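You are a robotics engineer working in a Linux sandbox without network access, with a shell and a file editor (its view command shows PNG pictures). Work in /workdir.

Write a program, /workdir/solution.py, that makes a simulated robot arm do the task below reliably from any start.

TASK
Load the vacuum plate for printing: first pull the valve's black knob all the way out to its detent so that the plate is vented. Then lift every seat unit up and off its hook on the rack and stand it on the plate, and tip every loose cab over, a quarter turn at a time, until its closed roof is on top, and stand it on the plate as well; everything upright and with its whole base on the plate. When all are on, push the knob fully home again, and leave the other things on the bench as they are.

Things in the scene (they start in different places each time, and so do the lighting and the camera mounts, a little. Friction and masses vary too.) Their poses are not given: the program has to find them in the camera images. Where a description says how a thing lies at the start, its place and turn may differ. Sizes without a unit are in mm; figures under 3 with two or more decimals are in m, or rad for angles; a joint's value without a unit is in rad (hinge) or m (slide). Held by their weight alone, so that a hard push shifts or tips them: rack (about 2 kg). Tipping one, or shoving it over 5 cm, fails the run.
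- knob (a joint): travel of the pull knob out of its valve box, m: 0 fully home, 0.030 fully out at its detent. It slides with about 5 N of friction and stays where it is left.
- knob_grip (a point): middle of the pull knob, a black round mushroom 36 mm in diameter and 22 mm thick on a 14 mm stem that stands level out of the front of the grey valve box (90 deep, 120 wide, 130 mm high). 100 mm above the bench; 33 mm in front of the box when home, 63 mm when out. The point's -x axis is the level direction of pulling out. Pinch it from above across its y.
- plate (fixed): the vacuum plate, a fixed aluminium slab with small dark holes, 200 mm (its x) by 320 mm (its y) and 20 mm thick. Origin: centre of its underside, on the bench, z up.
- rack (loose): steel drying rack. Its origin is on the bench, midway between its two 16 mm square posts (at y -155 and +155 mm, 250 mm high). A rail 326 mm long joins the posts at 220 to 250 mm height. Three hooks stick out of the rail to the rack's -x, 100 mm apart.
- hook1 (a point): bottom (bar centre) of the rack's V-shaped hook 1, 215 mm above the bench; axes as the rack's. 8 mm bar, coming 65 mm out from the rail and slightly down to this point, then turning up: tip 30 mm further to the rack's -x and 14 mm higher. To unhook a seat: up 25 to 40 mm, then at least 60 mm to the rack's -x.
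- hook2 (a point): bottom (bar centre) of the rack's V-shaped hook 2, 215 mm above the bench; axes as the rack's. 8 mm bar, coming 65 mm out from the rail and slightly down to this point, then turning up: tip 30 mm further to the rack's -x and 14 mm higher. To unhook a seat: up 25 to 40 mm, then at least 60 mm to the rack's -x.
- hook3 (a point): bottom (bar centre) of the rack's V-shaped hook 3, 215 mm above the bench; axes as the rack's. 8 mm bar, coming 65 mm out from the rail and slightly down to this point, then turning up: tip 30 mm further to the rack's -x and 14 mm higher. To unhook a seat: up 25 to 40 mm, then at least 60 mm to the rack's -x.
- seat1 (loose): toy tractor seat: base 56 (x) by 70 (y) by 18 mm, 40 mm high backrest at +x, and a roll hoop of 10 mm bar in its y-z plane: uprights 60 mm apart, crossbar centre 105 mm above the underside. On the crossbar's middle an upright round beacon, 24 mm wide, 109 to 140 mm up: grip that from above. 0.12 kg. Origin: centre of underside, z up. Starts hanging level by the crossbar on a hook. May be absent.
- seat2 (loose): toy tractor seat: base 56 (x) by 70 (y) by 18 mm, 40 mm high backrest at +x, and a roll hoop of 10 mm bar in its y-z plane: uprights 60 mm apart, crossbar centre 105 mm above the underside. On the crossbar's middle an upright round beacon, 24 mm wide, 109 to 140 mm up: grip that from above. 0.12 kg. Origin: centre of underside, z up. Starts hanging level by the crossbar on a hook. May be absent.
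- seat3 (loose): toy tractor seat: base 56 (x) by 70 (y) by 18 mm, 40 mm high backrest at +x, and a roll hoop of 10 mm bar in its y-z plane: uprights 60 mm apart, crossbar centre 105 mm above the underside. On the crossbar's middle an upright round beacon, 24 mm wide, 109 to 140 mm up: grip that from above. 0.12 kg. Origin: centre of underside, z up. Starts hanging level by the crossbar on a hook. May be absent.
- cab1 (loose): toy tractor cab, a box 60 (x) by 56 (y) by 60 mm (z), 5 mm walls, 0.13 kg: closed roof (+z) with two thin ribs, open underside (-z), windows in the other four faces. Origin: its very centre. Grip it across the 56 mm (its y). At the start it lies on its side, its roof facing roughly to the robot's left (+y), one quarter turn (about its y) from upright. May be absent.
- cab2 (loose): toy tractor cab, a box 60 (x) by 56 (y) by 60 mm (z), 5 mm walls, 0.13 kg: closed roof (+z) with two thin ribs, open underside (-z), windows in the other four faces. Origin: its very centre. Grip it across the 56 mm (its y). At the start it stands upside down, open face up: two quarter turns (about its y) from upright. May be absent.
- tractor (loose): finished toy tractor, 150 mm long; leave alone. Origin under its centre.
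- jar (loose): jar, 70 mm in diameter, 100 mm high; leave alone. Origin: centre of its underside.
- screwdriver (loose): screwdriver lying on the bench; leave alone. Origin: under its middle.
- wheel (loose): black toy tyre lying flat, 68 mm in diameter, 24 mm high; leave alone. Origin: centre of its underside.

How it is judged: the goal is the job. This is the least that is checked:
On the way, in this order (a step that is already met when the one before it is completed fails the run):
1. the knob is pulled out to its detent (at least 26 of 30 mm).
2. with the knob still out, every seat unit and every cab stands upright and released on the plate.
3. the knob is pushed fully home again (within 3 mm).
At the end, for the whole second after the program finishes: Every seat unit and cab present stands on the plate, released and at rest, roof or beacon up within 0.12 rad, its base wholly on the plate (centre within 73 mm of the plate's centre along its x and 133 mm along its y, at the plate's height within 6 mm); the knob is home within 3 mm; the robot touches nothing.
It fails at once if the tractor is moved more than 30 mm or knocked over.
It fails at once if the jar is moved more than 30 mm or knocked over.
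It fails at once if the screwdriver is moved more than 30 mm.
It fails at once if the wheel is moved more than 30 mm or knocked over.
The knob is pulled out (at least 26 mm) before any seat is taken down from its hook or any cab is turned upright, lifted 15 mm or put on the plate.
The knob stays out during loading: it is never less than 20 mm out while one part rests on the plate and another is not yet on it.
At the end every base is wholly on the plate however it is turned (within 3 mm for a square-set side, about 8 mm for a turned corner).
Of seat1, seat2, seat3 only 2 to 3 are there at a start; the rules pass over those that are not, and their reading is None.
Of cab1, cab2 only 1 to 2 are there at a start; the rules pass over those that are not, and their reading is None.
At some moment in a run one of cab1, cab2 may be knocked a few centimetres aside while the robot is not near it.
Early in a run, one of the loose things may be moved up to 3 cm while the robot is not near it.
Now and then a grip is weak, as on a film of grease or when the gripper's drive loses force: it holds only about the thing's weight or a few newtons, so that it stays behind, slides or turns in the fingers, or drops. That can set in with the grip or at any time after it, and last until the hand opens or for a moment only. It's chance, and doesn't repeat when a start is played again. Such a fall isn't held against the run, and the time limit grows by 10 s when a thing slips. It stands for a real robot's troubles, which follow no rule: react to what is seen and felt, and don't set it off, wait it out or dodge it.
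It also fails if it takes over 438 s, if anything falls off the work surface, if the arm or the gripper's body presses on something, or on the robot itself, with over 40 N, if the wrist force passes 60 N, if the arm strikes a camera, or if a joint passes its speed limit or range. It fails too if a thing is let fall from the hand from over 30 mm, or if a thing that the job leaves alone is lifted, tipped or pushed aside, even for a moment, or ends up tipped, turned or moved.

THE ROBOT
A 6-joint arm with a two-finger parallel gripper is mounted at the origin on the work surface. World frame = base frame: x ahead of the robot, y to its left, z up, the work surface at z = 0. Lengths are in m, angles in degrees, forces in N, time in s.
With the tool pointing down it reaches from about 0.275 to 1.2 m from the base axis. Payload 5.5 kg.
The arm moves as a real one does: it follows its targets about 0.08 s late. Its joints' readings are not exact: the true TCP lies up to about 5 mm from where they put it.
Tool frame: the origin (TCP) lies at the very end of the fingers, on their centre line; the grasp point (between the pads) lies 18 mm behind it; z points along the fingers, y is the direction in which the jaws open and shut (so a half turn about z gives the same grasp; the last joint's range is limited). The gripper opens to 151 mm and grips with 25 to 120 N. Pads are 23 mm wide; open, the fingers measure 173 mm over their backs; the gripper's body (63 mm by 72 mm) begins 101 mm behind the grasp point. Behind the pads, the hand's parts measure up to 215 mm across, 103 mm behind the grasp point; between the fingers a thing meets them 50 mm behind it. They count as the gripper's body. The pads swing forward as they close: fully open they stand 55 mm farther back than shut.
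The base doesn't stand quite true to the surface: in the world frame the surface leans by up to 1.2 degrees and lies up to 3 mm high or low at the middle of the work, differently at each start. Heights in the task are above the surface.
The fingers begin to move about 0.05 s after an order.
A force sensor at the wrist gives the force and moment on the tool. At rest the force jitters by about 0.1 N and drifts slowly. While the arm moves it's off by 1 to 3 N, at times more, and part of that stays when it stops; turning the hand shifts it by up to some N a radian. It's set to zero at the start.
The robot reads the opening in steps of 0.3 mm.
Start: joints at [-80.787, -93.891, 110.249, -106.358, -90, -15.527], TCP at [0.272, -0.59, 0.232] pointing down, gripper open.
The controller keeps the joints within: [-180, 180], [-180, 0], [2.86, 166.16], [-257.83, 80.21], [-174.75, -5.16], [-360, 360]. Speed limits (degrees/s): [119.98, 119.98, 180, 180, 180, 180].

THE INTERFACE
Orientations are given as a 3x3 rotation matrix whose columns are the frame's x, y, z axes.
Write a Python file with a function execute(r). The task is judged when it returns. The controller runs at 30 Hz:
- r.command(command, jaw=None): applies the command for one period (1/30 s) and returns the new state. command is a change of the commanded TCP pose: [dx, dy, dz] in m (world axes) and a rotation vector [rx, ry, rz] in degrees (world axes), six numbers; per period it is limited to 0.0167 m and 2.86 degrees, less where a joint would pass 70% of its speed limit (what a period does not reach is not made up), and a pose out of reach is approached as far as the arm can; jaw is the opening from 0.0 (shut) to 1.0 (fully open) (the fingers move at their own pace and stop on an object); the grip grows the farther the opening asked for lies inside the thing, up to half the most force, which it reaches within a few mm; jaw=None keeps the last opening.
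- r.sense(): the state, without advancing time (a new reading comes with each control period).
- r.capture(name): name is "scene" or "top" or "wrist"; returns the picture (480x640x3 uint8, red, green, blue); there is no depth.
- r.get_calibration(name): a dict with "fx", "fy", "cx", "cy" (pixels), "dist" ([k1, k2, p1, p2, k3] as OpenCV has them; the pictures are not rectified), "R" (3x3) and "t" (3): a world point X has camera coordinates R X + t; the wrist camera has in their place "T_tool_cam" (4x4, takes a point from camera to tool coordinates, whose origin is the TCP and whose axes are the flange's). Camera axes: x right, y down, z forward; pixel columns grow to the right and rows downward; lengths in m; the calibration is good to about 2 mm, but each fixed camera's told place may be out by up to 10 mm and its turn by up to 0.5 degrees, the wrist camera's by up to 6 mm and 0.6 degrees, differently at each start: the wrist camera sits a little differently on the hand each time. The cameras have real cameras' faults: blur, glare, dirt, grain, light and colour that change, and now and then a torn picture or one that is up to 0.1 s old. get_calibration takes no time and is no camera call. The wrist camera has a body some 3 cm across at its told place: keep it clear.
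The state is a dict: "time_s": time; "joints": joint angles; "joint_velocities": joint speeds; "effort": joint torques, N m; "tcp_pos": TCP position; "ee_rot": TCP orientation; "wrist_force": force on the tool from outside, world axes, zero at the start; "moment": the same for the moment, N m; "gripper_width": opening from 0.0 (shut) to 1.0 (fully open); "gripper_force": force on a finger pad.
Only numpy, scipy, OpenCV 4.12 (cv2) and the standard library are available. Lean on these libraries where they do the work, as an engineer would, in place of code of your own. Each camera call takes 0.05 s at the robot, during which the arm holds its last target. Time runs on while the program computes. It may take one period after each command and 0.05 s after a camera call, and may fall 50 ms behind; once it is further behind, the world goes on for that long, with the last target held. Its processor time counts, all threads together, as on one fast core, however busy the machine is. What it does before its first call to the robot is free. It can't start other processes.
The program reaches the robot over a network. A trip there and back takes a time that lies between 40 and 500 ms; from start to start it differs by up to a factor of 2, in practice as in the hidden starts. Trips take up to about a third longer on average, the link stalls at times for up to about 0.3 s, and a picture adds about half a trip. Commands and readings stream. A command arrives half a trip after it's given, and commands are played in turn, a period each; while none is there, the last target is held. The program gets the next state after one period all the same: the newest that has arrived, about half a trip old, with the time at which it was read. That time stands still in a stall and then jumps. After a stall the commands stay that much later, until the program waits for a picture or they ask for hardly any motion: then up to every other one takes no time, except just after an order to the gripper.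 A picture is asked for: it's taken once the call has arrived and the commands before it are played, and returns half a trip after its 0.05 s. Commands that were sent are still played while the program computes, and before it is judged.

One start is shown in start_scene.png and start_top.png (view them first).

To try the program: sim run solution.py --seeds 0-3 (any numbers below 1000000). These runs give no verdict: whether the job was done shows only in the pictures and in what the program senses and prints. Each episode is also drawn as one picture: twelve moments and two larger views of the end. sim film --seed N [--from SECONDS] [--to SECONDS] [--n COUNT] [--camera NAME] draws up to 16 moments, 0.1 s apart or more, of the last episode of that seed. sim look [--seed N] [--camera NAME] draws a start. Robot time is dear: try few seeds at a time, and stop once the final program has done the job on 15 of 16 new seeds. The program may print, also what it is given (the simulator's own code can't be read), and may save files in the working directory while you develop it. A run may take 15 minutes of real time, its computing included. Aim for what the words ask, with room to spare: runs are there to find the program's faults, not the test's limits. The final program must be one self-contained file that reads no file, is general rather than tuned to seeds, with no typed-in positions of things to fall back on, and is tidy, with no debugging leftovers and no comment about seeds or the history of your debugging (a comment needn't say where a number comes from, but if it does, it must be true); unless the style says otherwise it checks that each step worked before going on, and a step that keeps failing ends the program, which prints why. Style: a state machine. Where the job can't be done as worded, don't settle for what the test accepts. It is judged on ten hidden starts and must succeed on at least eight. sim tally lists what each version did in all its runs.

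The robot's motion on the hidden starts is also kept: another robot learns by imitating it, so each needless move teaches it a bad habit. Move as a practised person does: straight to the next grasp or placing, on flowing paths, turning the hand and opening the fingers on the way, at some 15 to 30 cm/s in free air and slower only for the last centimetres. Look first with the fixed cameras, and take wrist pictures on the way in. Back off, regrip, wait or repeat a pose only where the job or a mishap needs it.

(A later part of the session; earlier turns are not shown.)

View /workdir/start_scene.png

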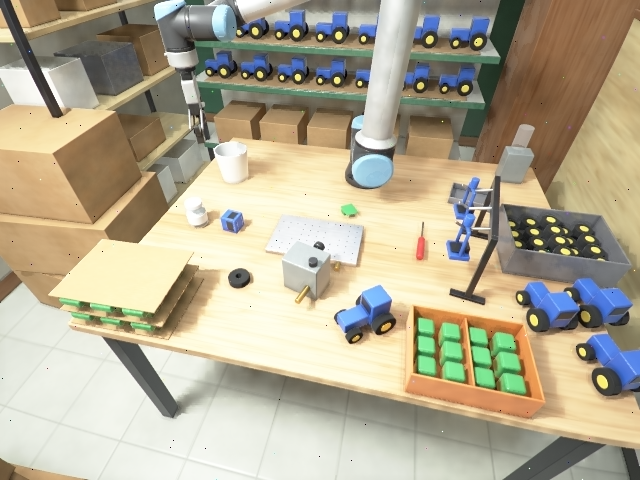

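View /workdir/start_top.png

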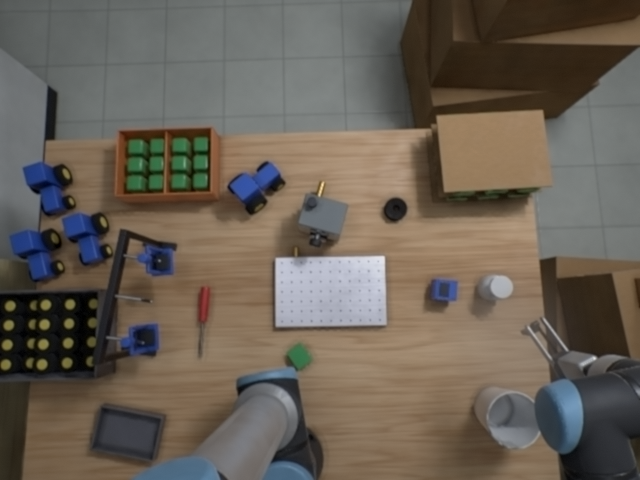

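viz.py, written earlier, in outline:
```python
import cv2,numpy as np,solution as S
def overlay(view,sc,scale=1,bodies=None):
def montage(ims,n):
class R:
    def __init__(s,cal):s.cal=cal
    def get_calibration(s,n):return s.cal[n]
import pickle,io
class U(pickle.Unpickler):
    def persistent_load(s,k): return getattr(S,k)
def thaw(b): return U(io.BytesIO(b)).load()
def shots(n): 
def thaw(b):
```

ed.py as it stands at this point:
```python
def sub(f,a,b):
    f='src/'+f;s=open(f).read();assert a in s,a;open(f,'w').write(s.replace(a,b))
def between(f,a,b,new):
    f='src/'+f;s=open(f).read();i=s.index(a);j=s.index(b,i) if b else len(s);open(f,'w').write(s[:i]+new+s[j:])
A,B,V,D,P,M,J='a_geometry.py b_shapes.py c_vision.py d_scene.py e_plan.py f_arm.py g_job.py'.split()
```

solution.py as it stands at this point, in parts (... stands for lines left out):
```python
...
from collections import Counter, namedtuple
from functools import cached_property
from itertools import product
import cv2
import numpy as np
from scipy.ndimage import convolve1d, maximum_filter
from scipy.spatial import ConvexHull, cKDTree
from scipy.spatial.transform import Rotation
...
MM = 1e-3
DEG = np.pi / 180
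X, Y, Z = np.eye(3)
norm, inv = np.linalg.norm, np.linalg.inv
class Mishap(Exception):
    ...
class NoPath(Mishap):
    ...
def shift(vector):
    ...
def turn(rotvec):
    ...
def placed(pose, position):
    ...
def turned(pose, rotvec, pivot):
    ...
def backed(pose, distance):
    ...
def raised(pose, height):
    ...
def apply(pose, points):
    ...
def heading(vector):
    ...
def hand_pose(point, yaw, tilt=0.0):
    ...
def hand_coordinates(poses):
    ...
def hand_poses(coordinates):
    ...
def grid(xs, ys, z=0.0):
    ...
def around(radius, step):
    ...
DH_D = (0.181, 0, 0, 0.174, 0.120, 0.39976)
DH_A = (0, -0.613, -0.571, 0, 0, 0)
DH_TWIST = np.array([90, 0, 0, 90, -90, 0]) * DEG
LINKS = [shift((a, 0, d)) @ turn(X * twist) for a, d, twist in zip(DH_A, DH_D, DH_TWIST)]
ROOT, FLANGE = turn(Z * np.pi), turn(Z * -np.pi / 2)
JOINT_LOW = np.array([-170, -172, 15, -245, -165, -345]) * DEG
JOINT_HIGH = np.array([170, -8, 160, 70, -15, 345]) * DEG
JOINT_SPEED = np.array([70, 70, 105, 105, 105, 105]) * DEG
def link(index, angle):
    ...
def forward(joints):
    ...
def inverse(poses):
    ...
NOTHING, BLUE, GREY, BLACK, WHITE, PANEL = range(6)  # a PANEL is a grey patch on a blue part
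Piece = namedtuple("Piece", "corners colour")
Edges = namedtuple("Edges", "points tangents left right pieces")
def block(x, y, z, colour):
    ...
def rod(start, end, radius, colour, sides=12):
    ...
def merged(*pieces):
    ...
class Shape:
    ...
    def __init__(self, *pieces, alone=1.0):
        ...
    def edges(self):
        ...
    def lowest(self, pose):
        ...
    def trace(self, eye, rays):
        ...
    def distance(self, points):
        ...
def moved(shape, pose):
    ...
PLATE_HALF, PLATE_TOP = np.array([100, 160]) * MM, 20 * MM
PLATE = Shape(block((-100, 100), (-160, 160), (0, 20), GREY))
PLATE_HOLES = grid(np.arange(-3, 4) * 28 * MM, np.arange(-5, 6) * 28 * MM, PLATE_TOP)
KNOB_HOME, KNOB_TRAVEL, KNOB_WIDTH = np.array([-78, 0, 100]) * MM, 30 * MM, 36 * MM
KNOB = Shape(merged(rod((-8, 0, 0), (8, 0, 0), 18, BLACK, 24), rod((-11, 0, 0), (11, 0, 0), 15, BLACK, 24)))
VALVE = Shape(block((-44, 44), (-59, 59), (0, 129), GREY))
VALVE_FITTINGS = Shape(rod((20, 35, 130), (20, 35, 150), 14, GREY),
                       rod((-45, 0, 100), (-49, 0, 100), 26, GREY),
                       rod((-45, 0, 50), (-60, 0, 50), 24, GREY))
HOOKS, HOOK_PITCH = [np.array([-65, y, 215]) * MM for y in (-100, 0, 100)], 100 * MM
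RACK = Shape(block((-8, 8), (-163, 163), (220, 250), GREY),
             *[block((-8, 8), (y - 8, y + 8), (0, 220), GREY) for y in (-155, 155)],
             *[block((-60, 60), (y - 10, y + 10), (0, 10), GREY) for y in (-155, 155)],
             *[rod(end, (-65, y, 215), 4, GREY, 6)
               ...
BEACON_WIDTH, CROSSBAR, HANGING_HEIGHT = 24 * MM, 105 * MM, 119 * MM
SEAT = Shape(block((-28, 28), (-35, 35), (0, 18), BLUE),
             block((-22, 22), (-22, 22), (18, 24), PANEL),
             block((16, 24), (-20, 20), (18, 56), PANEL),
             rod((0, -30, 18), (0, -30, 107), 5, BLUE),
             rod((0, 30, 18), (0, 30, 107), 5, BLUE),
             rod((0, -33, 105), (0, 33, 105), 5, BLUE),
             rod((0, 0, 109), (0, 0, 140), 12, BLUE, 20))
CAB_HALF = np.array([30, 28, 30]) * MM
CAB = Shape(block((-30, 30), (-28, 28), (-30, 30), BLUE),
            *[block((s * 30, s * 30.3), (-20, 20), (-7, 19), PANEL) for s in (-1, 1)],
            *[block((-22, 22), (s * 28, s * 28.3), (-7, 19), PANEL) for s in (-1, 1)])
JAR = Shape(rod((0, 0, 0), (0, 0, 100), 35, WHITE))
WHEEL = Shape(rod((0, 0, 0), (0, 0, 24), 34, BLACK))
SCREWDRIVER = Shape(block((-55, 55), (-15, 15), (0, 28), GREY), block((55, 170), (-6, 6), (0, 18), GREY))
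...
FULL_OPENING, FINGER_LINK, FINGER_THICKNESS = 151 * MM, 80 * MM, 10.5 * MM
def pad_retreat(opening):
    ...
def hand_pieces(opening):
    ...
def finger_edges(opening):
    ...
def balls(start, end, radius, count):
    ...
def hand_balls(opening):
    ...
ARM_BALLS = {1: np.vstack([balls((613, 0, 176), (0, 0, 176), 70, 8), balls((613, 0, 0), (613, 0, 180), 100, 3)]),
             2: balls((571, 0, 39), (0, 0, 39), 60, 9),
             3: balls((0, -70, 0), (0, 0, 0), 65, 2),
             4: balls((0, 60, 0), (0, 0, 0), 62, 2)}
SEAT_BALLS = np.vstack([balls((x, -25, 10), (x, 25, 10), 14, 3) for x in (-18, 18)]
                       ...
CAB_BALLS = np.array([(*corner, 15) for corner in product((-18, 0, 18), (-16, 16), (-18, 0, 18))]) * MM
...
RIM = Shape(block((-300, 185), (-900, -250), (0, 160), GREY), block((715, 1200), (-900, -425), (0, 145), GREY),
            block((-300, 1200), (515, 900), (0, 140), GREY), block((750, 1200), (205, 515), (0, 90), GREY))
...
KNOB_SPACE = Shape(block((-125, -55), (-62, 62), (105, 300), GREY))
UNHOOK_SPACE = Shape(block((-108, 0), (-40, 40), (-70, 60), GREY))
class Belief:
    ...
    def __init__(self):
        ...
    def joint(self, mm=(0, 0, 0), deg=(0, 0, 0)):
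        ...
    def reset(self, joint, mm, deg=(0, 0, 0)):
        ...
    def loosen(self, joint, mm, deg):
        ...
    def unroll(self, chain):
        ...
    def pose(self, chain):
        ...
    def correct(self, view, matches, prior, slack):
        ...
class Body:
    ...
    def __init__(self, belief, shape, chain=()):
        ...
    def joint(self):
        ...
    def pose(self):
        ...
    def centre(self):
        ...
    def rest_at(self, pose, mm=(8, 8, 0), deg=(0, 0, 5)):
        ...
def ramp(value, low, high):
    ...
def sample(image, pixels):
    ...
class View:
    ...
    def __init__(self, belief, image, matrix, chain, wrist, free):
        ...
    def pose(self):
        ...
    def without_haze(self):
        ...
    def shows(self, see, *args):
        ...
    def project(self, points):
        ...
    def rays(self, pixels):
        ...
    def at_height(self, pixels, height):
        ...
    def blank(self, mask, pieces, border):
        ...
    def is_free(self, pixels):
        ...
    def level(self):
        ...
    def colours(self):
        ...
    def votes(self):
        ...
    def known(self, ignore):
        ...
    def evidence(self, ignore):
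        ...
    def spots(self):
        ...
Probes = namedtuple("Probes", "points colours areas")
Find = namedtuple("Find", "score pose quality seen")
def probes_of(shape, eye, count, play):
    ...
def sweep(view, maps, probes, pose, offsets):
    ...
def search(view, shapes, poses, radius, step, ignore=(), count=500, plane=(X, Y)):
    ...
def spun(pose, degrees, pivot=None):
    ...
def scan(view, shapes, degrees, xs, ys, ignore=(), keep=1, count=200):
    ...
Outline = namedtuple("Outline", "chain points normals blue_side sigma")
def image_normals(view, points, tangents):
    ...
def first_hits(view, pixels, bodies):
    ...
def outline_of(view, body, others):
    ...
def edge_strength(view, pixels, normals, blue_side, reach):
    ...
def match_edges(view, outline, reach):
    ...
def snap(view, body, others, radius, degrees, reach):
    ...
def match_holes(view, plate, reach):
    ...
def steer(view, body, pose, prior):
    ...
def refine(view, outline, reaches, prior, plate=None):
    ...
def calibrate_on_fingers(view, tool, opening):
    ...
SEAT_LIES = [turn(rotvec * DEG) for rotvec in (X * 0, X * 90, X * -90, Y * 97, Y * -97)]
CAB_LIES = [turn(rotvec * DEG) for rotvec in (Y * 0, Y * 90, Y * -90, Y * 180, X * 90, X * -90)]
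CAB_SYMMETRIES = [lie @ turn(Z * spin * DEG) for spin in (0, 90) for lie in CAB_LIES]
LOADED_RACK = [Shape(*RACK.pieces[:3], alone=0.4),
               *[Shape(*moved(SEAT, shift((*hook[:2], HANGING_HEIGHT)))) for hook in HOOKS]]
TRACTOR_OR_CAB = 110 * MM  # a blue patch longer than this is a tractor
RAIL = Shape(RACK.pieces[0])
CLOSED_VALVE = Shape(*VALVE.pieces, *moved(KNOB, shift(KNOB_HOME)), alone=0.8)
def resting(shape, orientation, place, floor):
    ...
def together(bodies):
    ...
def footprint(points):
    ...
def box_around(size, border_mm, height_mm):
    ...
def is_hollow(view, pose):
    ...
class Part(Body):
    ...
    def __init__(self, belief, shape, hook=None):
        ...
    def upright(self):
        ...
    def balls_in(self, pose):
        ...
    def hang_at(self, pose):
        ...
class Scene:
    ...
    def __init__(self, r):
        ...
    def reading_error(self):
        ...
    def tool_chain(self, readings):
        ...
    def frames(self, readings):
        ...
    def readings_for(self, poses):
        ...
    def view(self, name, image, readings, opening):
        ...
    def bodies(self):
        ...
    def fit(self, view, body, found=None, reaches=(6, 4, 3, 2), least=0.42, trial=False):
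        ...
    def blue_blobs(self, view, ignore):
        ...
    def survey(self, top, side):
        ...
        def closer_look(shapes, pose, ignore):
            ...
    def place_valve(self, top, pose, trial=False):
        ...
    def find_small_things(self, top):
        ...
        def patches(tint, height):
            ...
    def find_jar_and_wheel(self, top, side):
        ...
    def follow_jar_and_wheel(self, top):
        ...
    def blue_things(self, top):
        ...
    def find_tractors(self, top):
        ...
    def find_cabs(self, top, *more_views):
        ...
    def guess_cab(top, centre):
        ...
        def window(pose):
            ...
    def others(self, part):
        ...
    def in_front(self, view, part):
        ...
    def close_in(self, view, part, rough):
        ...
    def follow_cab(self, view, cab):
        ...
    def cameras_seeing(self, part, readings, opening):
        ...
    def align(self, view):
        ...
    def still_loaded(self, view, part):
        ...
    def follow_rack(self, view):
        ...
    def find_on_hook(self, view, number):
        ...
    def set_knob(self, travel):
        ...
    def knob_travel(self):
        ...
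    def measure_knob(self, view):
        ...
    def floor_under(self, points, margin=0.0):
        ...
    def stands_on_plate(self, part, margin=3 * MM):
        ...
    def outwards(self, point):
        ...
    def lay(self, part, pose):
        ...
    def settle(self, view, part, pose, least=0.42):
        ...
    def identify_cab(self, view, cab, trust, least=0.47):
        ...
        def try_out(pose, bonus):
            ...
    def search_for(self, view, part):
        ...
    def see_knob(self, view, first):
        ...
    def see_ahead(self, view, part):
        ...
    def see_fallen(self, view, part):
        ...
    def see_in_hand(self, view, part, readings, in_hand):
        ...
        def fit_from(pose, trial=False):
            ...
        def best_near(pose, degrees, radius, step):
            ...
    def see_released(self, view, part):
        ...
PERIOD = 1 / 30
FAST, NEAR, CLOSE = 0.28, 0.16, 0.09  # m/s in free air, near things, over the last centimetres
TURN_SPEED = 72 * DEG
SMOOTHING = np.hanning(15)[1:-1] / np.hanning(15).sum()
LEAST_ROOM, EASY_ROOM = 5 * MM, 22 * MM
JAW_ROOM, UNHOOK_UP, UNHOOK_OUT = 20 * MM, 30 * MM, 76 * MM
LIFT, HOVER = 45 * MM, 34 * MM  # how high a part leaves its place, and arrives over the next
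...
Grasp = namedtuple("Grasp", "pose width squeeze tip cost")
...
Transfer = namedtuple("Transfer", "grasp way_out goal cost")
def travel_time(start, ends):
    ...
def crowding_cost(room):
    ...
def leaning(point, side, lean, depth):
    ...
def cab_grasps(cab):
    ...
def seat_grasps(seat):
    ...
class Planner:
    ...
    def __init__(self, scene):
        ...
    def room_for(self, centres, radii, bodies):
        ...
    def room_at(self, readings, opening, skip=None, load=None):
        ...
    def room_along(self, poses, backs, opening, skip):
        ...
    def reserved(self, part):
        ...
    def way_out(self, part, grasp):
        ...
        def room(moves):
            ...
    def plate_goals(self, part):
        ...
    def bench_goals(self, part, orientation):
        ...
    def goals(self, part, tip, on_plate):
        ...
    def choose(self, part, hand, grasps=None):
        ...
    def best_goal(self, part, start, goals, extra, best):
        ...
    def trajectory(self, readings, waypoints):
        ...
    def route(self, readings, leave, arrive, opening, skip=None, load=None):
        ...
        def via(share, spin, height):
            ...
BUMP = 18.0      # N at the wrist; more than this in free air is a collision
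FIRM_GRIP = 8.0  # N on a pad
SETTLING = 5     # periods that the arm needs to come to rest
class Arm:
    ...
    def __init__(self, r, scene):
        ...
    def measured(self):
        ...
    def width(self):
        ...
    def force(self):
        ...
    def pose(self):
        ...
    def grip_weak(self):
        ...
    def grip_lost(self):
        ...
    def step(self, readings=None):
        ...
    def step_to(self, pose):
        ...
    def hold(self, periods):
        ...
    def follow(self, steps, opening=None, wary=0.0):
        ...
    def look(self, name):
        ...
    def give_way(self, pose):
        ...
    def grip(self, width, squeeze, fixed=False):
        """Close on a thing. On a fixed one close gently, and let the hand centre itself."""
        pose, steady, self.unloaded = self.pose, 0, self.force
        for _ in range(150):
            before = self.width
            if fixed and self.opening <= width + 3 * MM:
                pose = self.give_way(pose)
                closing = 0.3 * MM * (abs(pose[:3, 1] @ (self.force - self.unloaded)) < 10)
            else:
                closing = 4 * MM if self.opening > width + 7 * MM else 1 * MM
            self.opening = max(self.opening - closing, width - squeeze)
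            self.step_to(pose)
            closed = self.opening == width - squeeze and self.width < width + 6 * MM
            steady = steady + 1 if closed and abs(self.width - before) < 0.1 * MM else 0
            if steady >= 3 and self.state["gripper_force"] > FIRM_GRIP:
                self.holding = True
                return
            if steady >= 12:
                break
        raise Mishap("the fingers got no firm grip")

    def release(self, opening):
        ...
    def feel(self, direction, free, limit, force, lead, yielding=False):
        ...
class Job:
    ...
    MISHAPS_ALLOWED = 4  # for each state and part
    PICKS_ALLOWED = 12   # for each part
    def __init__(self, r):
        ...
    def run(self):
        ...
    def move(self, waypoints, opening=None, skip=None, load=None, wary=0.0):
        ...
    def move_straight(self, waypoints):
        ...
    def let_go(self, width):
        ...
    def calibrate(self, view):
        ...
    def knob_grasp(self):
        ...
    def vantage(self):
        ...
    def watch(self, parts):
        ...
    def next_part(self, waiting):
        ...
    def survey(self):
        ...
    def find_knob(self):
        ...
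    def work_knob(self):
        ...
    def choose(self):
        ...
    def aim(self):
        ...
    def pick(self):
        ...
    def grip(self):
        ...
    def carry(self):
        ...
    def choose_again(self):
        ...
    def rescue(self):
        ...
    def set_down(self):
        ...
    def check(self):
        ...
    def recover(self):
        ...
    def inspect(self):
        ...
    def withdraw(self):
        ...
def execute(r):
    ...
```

Call bash:
```json
{"restart": true}
```

```bash
cd /workdir; pgrep -af "t16|sim " ; grep -c "shows(" src/*.py solution.py; grep -n "0.17\|CAB_LIES\[:4" solution.py; cat src/[a-z]_*.py | cmp - solution.py && echo built; timeout 20 python3 -c "import solution" && echo imports; awk 'length>120' solution.py; timeout 20 sim tally | tail -25; ls -l --time-style=full-iso d/o30.txt d/f1.txt d/o31.txt pics/film_114_7*.png
```

```text
src/a_geometry.py:0
src/b_shapes.py:0
src/c_vision.py:1
src/d_scene.py:0
src/e_plan.py:0
src/f_arm.py:0
src/g_job.py:5
solution.py:6
104:DH_D = (0.181, 0, 0, 0.174, 0.120, 0.39976)
1095:        for lie in CAB_LIES[:4 if view.wrist else 1]:  # its windows may not be where they are thought to be
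1259:                results.append((support + bonus - 0.17, cab.pose, bonus - 0.17))
built
imports
versions 1-8: 71 runs
version 9, dbg.py: 3 runs, on seeds 2-3,10; peak wrist force 35 N, highest fall 0 mm, largest shift of a thing to be left alone 0 mm
version 10, dbg.py: 4 runs, on seeds 40-43; peak wrist force 59 N, highest fall 3 mm, largest shift of a thing to be left alone 0 mm
version 11, dbg.py: 4 runs, on seeds 44-47; peak wrist force 34 N, highest fall 1 mm, largest shift of a thing to be left alone 0 mm
version 12, inj.py: 2 runs, on seeds 48-49; peak wrist force 35 N, highest fall 7 mm, largest shift of a thing to be left alone 4 mm
version 13, inj.py: 2 runs, on seeds 50-51; peak wrist force 46 N, highest fall 0 mm, largest shift of a thing to be left alone 0 mm
version 14, inj.py: 2 runs, on seeds 51-52; peak wrist force 25 N, highest fall 2 mm, largest shift of a thing to be left alone 0 mm
version 15, dbg.py: 6 runs, on seeds 53-58; peak wrist force 33 N, highest fall 0 mm, largest shift of a thing to be left alone 0 mm
version 16, dbg.py: 6 runs, on seeds 57,59-63; peak wrist force 62 N, highest fall 2 mm, largest shift of a thing to be left alone 0 mm
version 17, dbg.py: 6 runs, on seeds 60,62,64-67; peak wrist force 32 N, highest fall 0 mm, largest shift of a thing to be left alone 0 mm
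version 18, dbg.py: 4 runs, on seeds 66,68-70; peak wrist force 39 N, highest fall 0 mm, largest shift of a thing to be left alone 0 mm
version 19, solution.py: 4 runs, on seeds 71-74; peak wrist force 34 N, highest fall 0 mm, largest shift of a thing to be left alone 0 mm
version 20, dbg.py: 2 runs, on seeds 71-72; peak wrist force 25 N, highest fall 0 mm, largest shift of a thing to be left alone 0 mm
The program as it stands hasn't run.
-rw-r--r-- 1 agent agent    1825 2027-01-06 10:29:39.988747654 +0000 d/f1.txt
-rw-r--r-- 1 agent agent    5692 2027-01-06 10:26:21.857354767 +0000 d/o30.txt
-rw-r--r-- 1 agent agent    2717 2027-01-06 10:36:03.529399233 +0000 d/o31.txt
-rw-r--r-- 1 agent agent 2013428 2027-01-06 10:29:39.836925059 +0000 pics/film_114_71.png
-rw-r--r-- 1 agent agent 2054728 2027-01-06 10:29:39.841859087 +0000 pics/film_114_72.png
-rw-r--r-- 1 agent agent 2109003 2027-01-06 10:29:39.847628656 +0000 pics/film_114_73.png
-rw-r--r-- 1 agent agent 2100278 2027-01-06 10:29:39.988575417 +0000 pics/film_114_74.png
```

```bash
cd /workdir && cp solution.py d/candidate.py && timeout 280 sim run solution.py --seeds 71,72,75,76 2>&1 | tee d/f2.txt | cut -c1-170
```

```text
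seed 71: ran (66.23 s, 5.23 s of it while the program computed)
  peaks (forces smoothed over 0.04 s; joint_speed as a share of its limit): {'wrist_N': 24.65, 'joint_speed': 0.58}
  printed:
    53.4 s, grip: the fingers got no firm grip
    56.2 s, grip: the fingers got no firm grip
    59.0 s, grip: the fingers got no firm grip
    61.9 s, grip: the fingers got no firm grip
    64.7 s, grip: the fingers got no firm grip
    Stopping: grip keeps failing.
seed 72: ran (57.91 s, 3.02 s of it while the program computed)
  peaks (forces smoothed over 0.04 s; joint_speed as a share of its limit): {'wrist_N': 28.97, 'joint_speed': 0.58}
  printed:
    Done after 56.4 s: 3 parts stand on the plate.
seed 75: ran (71.35 s, 3.91 s of it while the program computed)
  peaks (forces smoothed over 0.04 s; joint_speed as a share of its limit): {'wrist_N': 32.89, 'joint_speed': 0.58}
  printed:
    14.4 s, carry: the grip went weak
    Done after 69.9 s: 4 parts stand on the plate.
seed 76: ran (59.22 s, 3.26 s of it while the program computed)
  peaks (forces smoothed over 0.04 s; joint_speed as a share of its limit): {'wrist_N': 29.31, 'joint_speed': 0.58}
  printed:
    Done after 57.7 s: 3 parts stand on the plate.
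seed 71 drawn, picture: /workdir/pics/film_120_71.png
seed 72 drawn, picture: /workdir/pics/film_120_72.png
seed 75 drawn, picture: /workdir/pics/film_120_75.png
seed 76 drawn, picture: /workdir/pics/film_120_76.png
4 run
```

```bash
cd /workdir && timeout 110 sim run dbg.py --seeds 71 2>&1 | cut -c1-150 | tail -28; timeout 20 python3 - <<'E'
from viz import *
import pickle
sh=[s for s in shots('388e') if s['cam']=='wrist' and s['t']>30][:9];o=[]
for s in sh:
    sc,p,ih=thaw(s['after']);v=sc.view(s['cam'],s['img'],s['q'],s['w']);im=overlay(v,sc)[:400];cv2.putText(im,'%s %.1f'%(s['state'],s['t']),(10,30),0,1,(0,0,0),2);o.append(im)
cv2.imwrite('d/y.png',montage(o,3))
log=pickle.load(open('d/run_388e.pkl','rb'))[1]
for x in log[-170::8]: print(round(x[1]['time_s'],1),round(x[1]['gripper_width']*151,1),round(x[1]['gripper_force'],1),round(x[3]*151,1) if x[0]=='c' else '',np.round(x[1]['wrist_force']))
E
```

View /workdir/d/y.png

```text
11.6 44.1 0.0 44.0 [-1.  0.  0.]
12.1 44.1 0.0  [-0. -0.  0.]
12.5 44.1 0.0 44.0 [ 0. -0. -0.]
12.8 44.1 0.0 44.0 [-0. -0.  0.]
14.7 44.1 0.0 44.0 [-0. -0.  0.]
15.0 44.1 0.0 44.0 [-0. -0.  1.]
15.2 44.1 0.0 44.0 [ 0.  0. -1.]
15.9 44.1 0.0 44.0 [0. 0. 0.]
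16.2 44.1 0.0 44.0 [ 0. -0.  0.]
18.0 44.1 0.0 44.0 [ 0. -0. -0.]
18.3 44.1 0.0 44.0 [ 0. -0.  1.]
18.6 44.1 0.0 44.0 [-0.  0. -0.]
19.2 44.1 0.0 44.0 [ 0. -0.  0.]
19.5 44.1 0.0 44.0 [-0. -0. -0.]
21.6 44.1 0.0 44.0 [ 0. -0.  0.]
21.8 44.1 0.0 44.0 [ 0. -0.  0.]
22.1 44.1 0.0 44.0 [-0.  0. -1.]
22.7 44.1 0.0 44.0 [ 0. -0.  0.]
23.0 44.1 0.0 44.0 [ 0. -0.  1.]
24.8 44.1 0.0 44.0 [-0. -0.  0.]
25.0 44.1 0.0 44.0 [-0. -0.  1.]
25.3 44.1 0.0 44.0 [ 0. -1. -1.]
```

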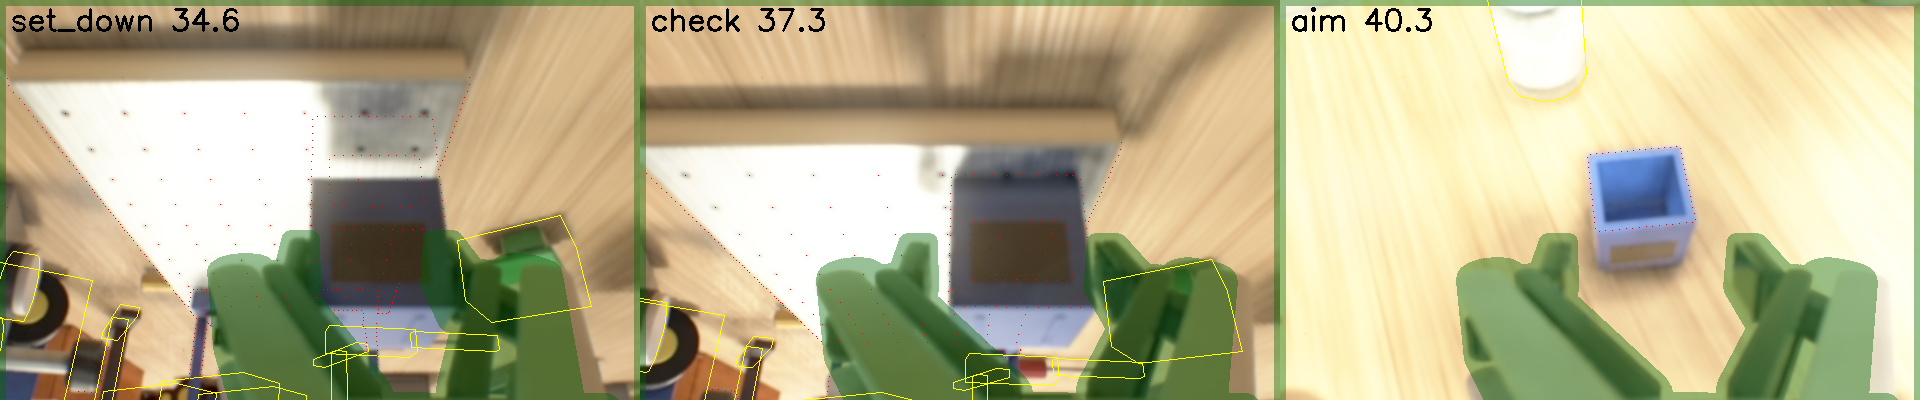

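View /workdir/pics/film_120_71.png

```bash
cd /workdir && (timeout 330 sim run solution.py --seeds 77-80 > d/f3.txt 2>&1 &) ; timeout 15 python3 - <<'E'
import cv2,numpy as np
ims=[cv2.imread(f) for f in ['pics/film_120_72.png','pics/film_120_75.png','pics/film_120_76.png']]
cv2.imwrite('d/z.png',np.vstack([i[675:] for i in ims]))
E
```

View /workdir/d/z.png

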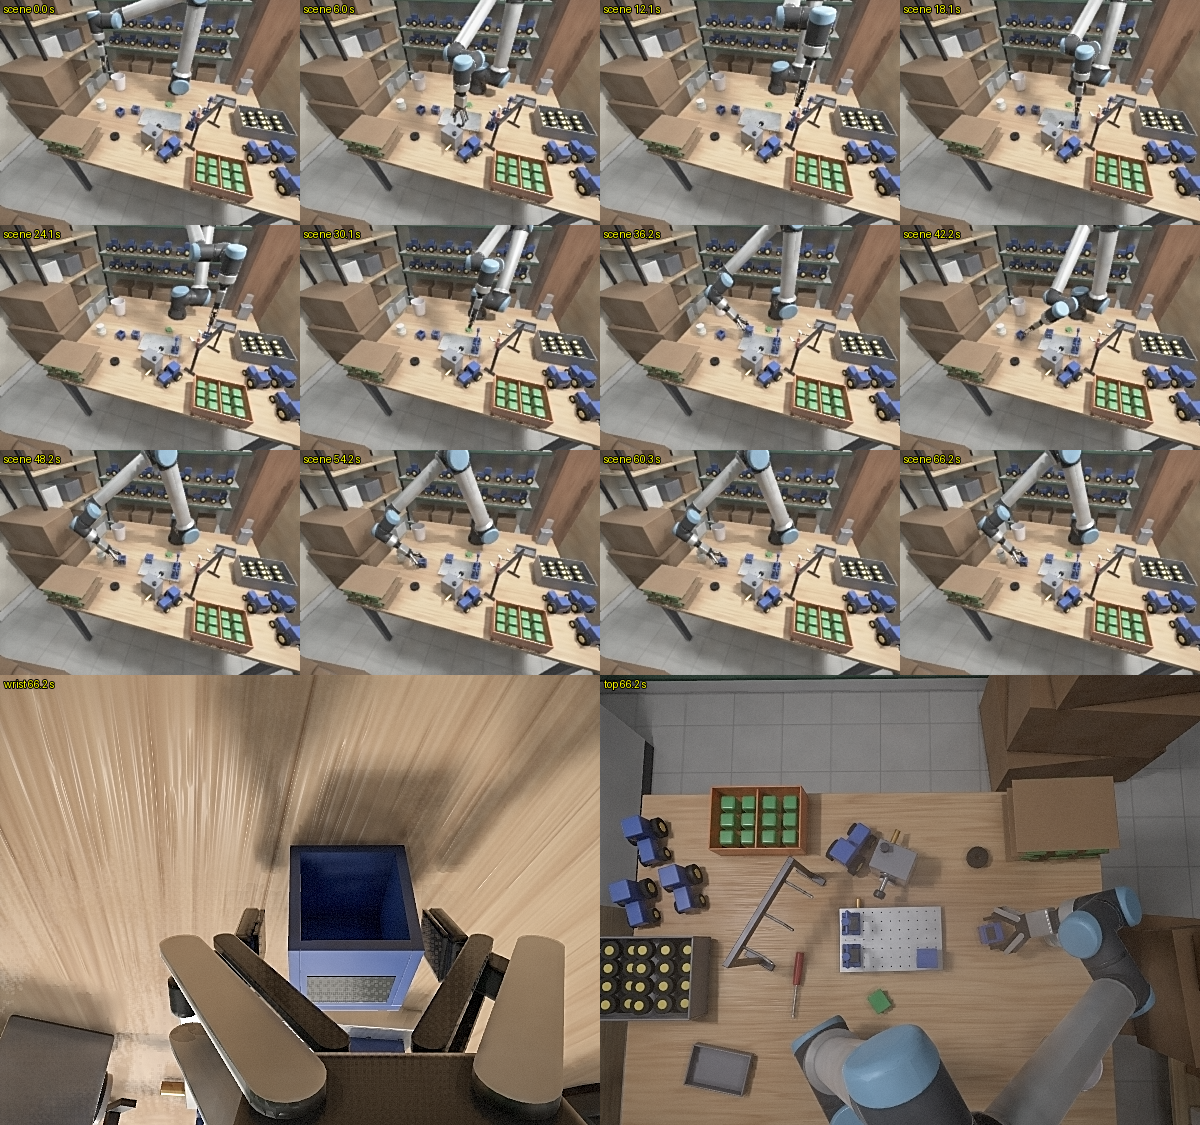

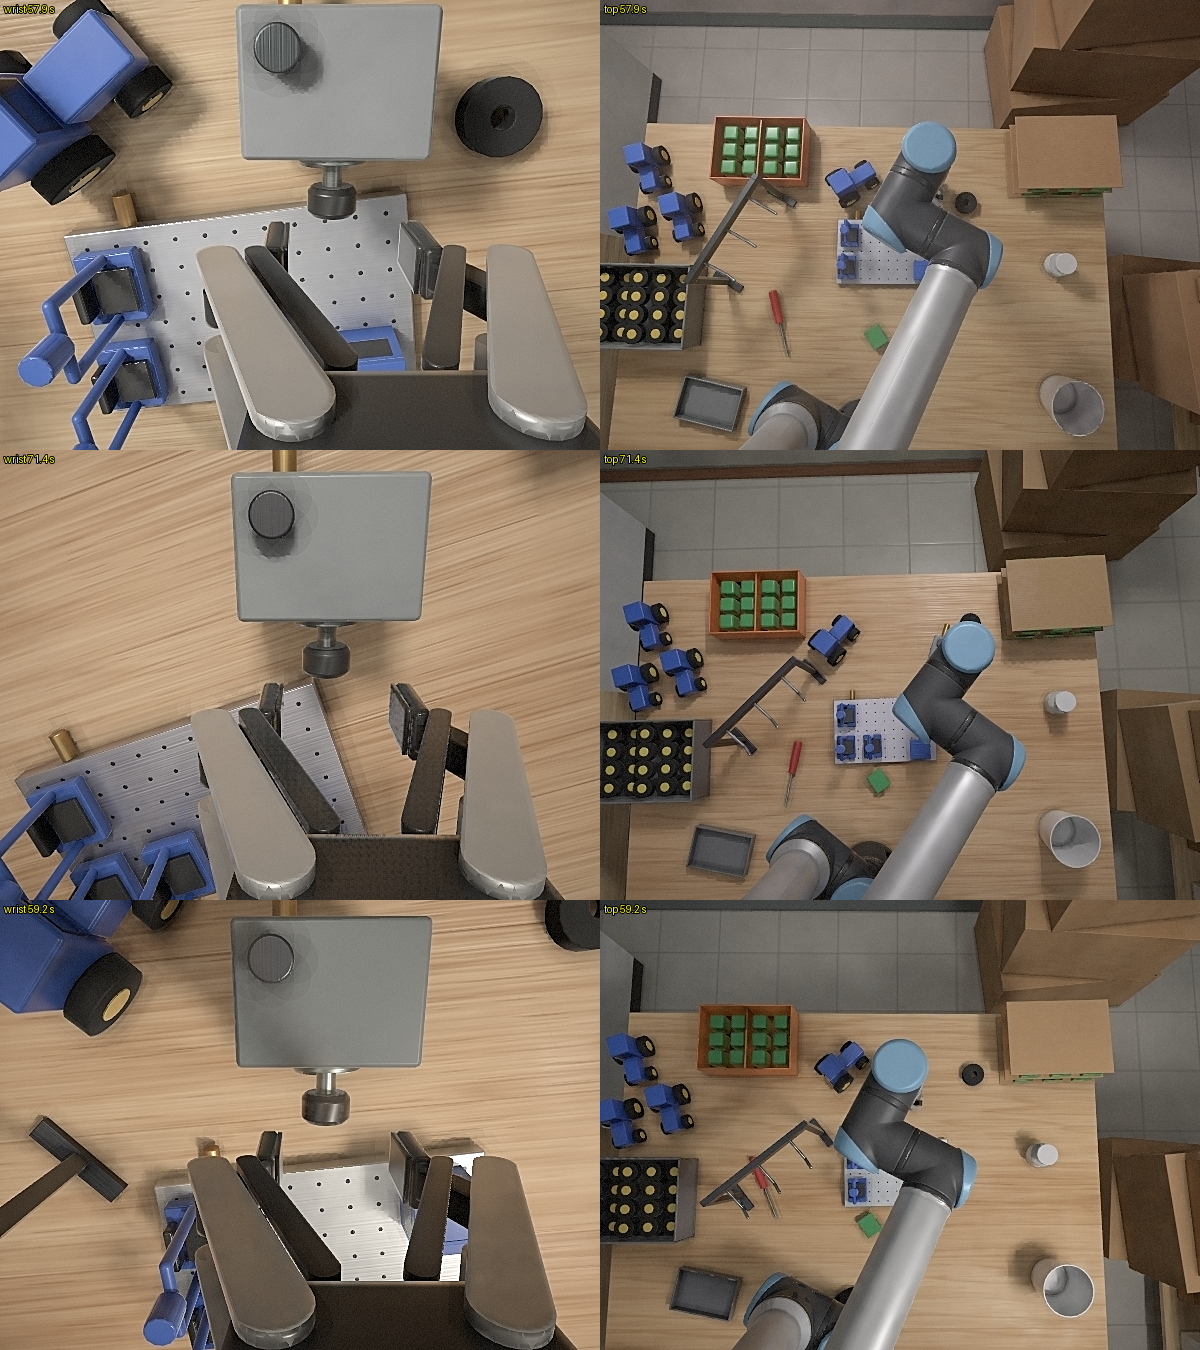

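```bash
cd /workdir && python3 - <<'E'
from ed import *
sub(M,'''            if steady >= 12:
''','''            if steady >= 3 and not fixed and self.state["gripper_force"] < 0.2 and squeeze < 4.5 * MM:
                squeeze += MM  # the pads touch nothing yet: the thing is narrower than it looked
            elif steady >= 12:
''')
E
cat src/[a-z]_*.py > d/next.py; python3 -m py_compile d/next.py && diff solution.py d/next.py; for i in $(seq 110); do pgrep -f "timeout 330 sim" >/dev/null && ! grep -q "^4 run" d/f3.txt || break; sleep 2; done; cut -c1-150 d/f3.txt
```

```text
1768c1768,1770
<             if steady >= 12:
---
>             if steady >= 3 and not fixed and self.state["gripper_force"] < 0.2 and squeeze < 4.5 * MM:
>                 squeeze += MM  # the pads touch nothing yet: the thing is narrower than it looked
>             elif steady >= 12:
seed 77: ran (81.86 s, 3.61 s of it while the program computed)
  peaks (forces smoothed over 0.04 s; joint_speed as a share of its limit): {'wrist_N': 28.58, 'joint_speed': 0.58}
  printed:
    Done after 80.3 s: 3 parts stand on the plate.
seed 78: ran (96.34 s, 6.01 s of it while the program computed)
  peaks (forces smoothed over 0.04 s; joint_speed as a share of its limit): {'wrist_N': 33.5, 'joint_speed': 0.58}
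  printed:
    Done after 94.8 s: 5 parts stand on the plate.
seed 79: ran (87.93 s, 4.7 s of it while the program computed)
  peaks (forces smoothed over 0.04 s; joint_speed as a share of its limit): {'wrist_N': 33.32, 'joint_speed': 0.58}
  printed:
    Done after 86.3 s: 5 parts stand on the plate.
seed 80: ran (65.37 s, 3.78 s of it while the program computed)
  peaks (forces smoothed over 0.04 s; joint_speed as a share of its limit): {'wrist_N': 33.75, 'joint_speed': 0.41}
  printed:
    Done after 63.8 s: 4 parts stand on the plate.
seed 77 drawn, picture: /workdir/pics/film_125_77.png
seed 78 drawn, picture: /workdir/pics/film_125_78.png
seed 79 drawn, picture: /workdir/pics/film_125_79.png
seed 80 drawn, picture: /workdir/pics/film_125_80.png
4 run
```

```bash
cd /workdir && cp d/next.py solution.py && timeout 215 sim run solution.py --seeds 71,81,82 2>&1 | tee d/f4.txt | cut -c1-150; timeout 15 python3 - <<'E'
import cv2,numpy as np,glob,os
fs=[max(glob.glob(f'pics/film_*_{s}.png'),key=os.path.getmtime) for s in (77,78,79,80,71,81,82) if glob.glob(f'pics/film_*_{s}.png')]
ims=[cv2.resize(cv2.imread(f)[675:],None,fx=.8,fy=.8) for f in fs];ims+=[ims[0]*0]*(8-len(ims));print(fs)
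cv2.imwrite('d/z.png',np.vstack([np.hstack(ims[i:i+2]) for i in range(0,8,2)]))
E
timeout 10 sim tally | tail -5; awk 'length>120' solution.py; grep -n -i "seed\|debug\|pickle\|open(" solution.py
```

View /workdir/d/z.png

```text
seed 71: stopped at 93.47 s: the force at the wrist passed 60 N (93.47 s, 4.71 s of it while the program computed)
  peaks (forces smoothed over 0.04 s; joint_speed as a share of its limit): {'wrist_N': 60.65, 'joint_speed': 0.58}
seed 81: ran (84.12 s, 5.6 s of it while the program computed)
  peaks (forces smoothed over 0.04 s; joint_speed as a share of its limit): {'wrist_N': 26.79, 'joint_speed': 0.58}
  printed:
    Done after 82.6 s: 5 parts stand on the plate.
seed 82: ran (71.2 s, 3.59 s of it while the program computed)
  peaks (forces smoothed over 0.04 s; joint_speed as a share of its limit): {'wrist_N': 34.78, 'joint_speed': 0.44}
  printed:
    27.9 s, carry: the part slipped out of the fingers
    Done after 69.6 s: 4 parts stand on the plate.
seed 71 drawn, picture: /workdir/pics/film_128_71.png
seed 81 drawn, picture: /workdir/pics/film_128_81.png
seed 82 drawn, picture: /workdir/pics/film_128_82.png
3 run
['pics/film_125_77.png', 'pics/film_125_78.png', 'pics/film_125_79.png', 'pics/film_125_80.png', 'pics/film_128_71.png', 'pics/film_128_81.png', 'pics/film_128_82.png']
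version 19, solution.py: 4 runs, on seeds 71-74; peak wrist force 34 N, highest fall 0 mm, largest shift of a thing to be left alone 0 mm
version 20, dbg.py: 2 runs, on seeds 71-72; peak wrist force 25 N, highest fall 0 mm, largest shift of a thing to be left alone 0 mm
version 21, solution.py: 8 runs, on seeds 71-72,75-80; peak wrist force 34 N, highest fall 0 mm, largest shift of a thing to be left alone 0 mm
version 22, dbg.py: 1 runs, on seeds 71; peak wrist force 25 N, highest fall 0 mm, largest shift of a thing to be left alone 0 mm
version 23, solution.py as it stands: 3 runs, on seeds 71,81-82; peak wrist force 61 N, highest fall 2 mm, largest shift of a thing to be left alone 0 mm
```

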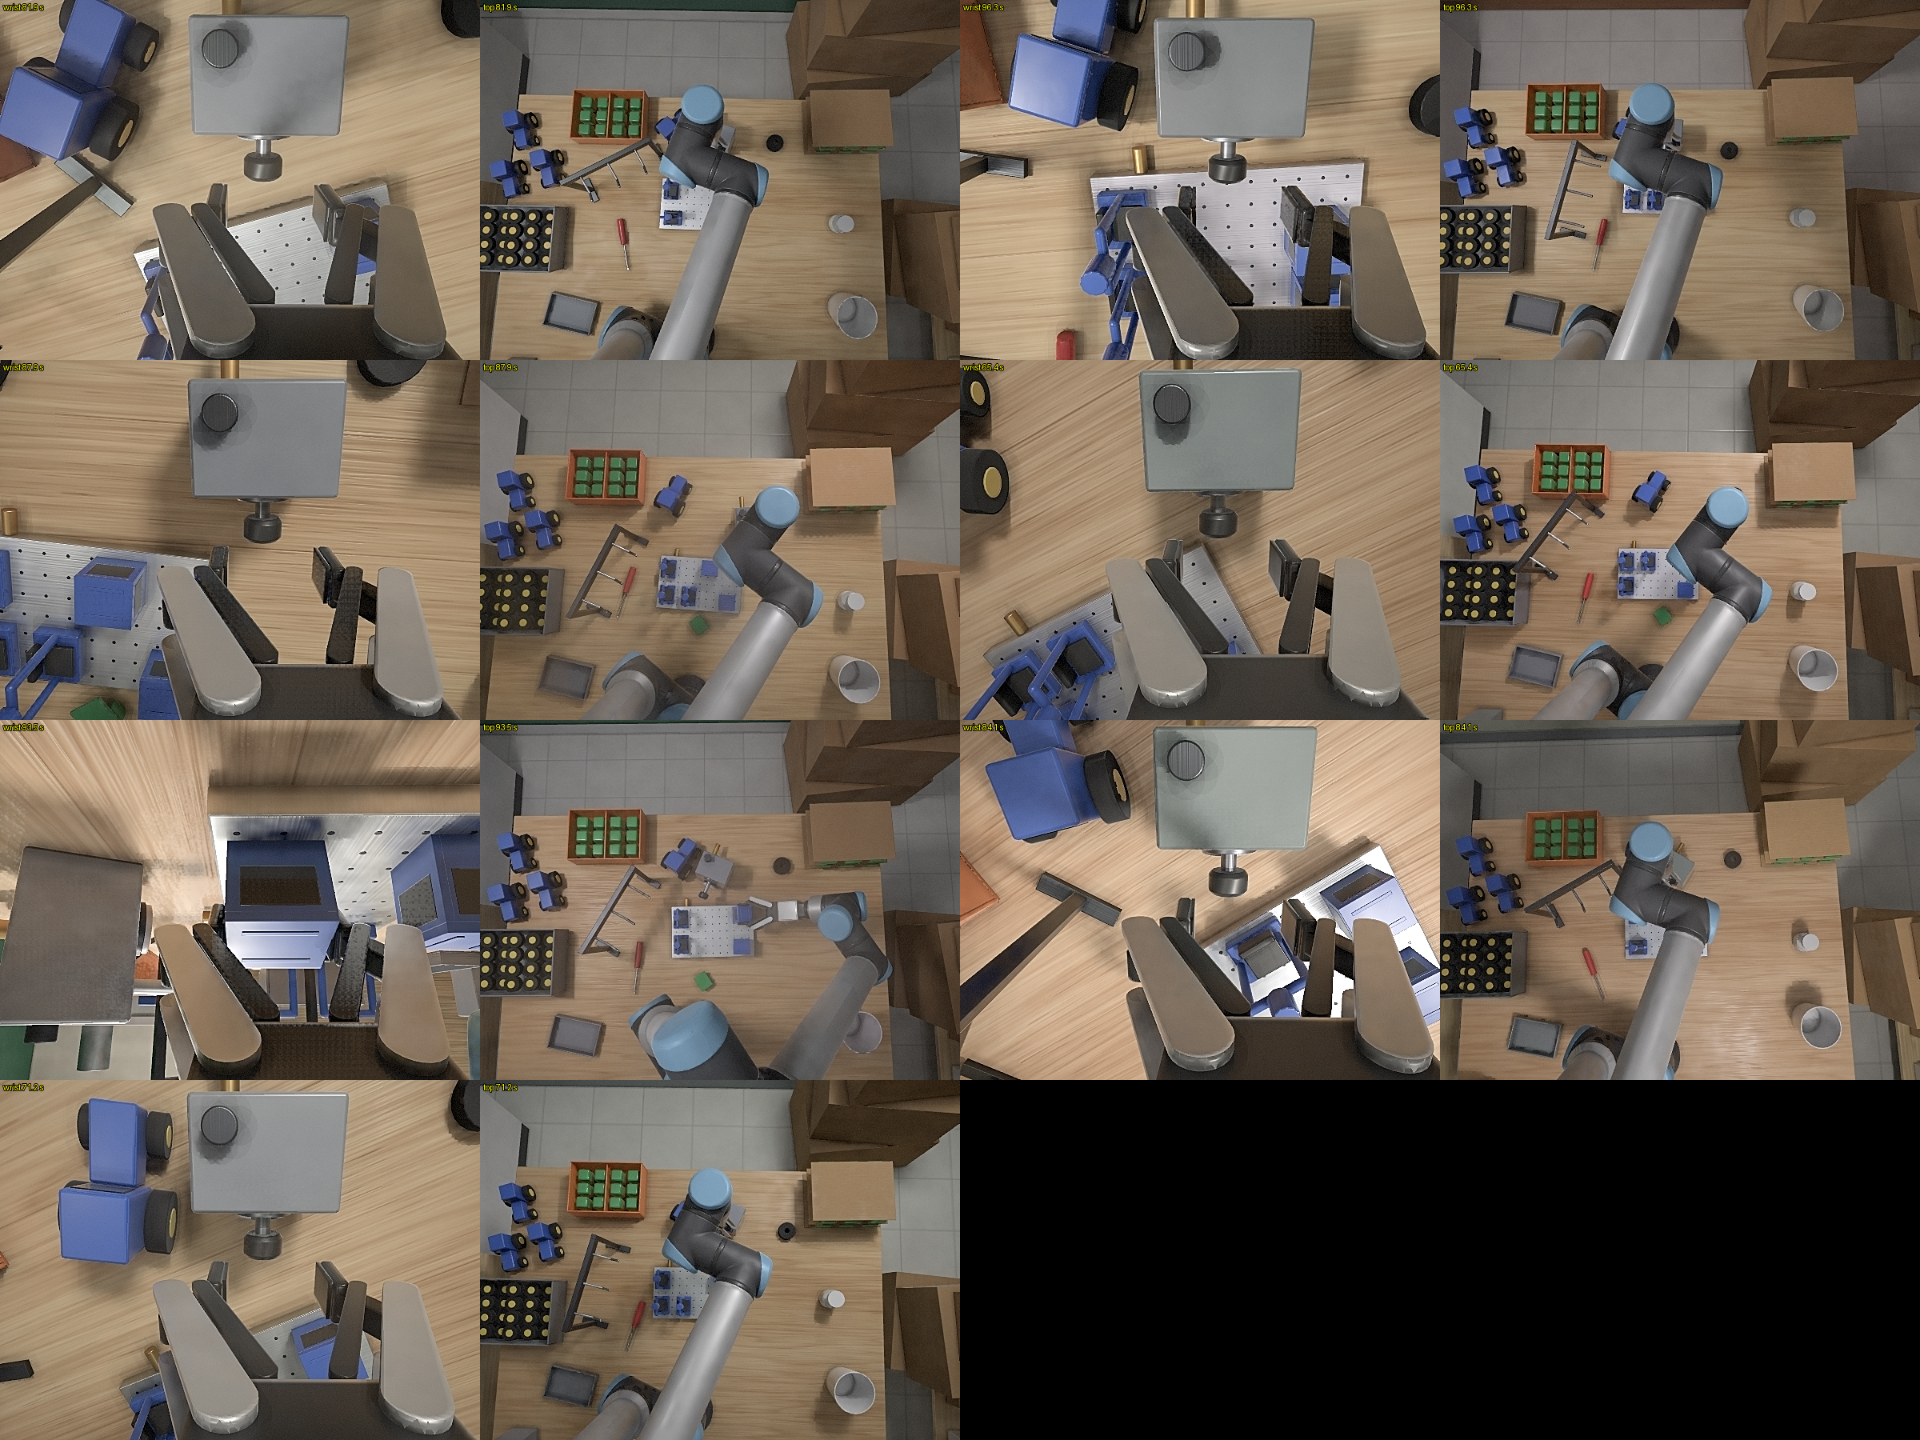

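```bash
cd /workdir && cp d/candidate.py solution.py && python3 - <<'E'
from ed import *
sub(M,'''            if steady >= 3 and not fixed and self.state["gripper_force"] < 0.2 and squeeze < 4.5 * MM:
                squeeze += MM  # the pads touch nothing yet: the thing is narrower than it looked
            elif steady >= 12:
''','''            if steady >= 12:
''')
E
cat src/[a-z]_*.py | cmp - solution.py && timeout 20 python3 -c "import solution; print('ok')"; grep -c -i "seed\|debug\|pickle\|open(" solution.py; timeout 10 sim tally | tail -4
```

```text
ok
0
version 20, dbg.py: 2 runs, on seeds 71-72; peak wrist force 25 N, highest fall 0 mm, largest shift of a thing to be left alone 0 mm
version 21, solution.py as it stands: 8 runs, on seeds 71-72,75-80; peak wrist force 34 N, highest fall 0 mm, largest shift of a thing to be left alone 0 mm
version 22, dbg.py: 1 runs, on seeds 71; peak wrist force 25 N, highest fall 0 mm, largest shift of a thing to be left alone 0 mm
version 23, solution.py: 3 runs, on seeds 71,81-82; peak wrist force 61 N, highest fall 2 mm, largest shift of a thing to be left alone 0 mm
```

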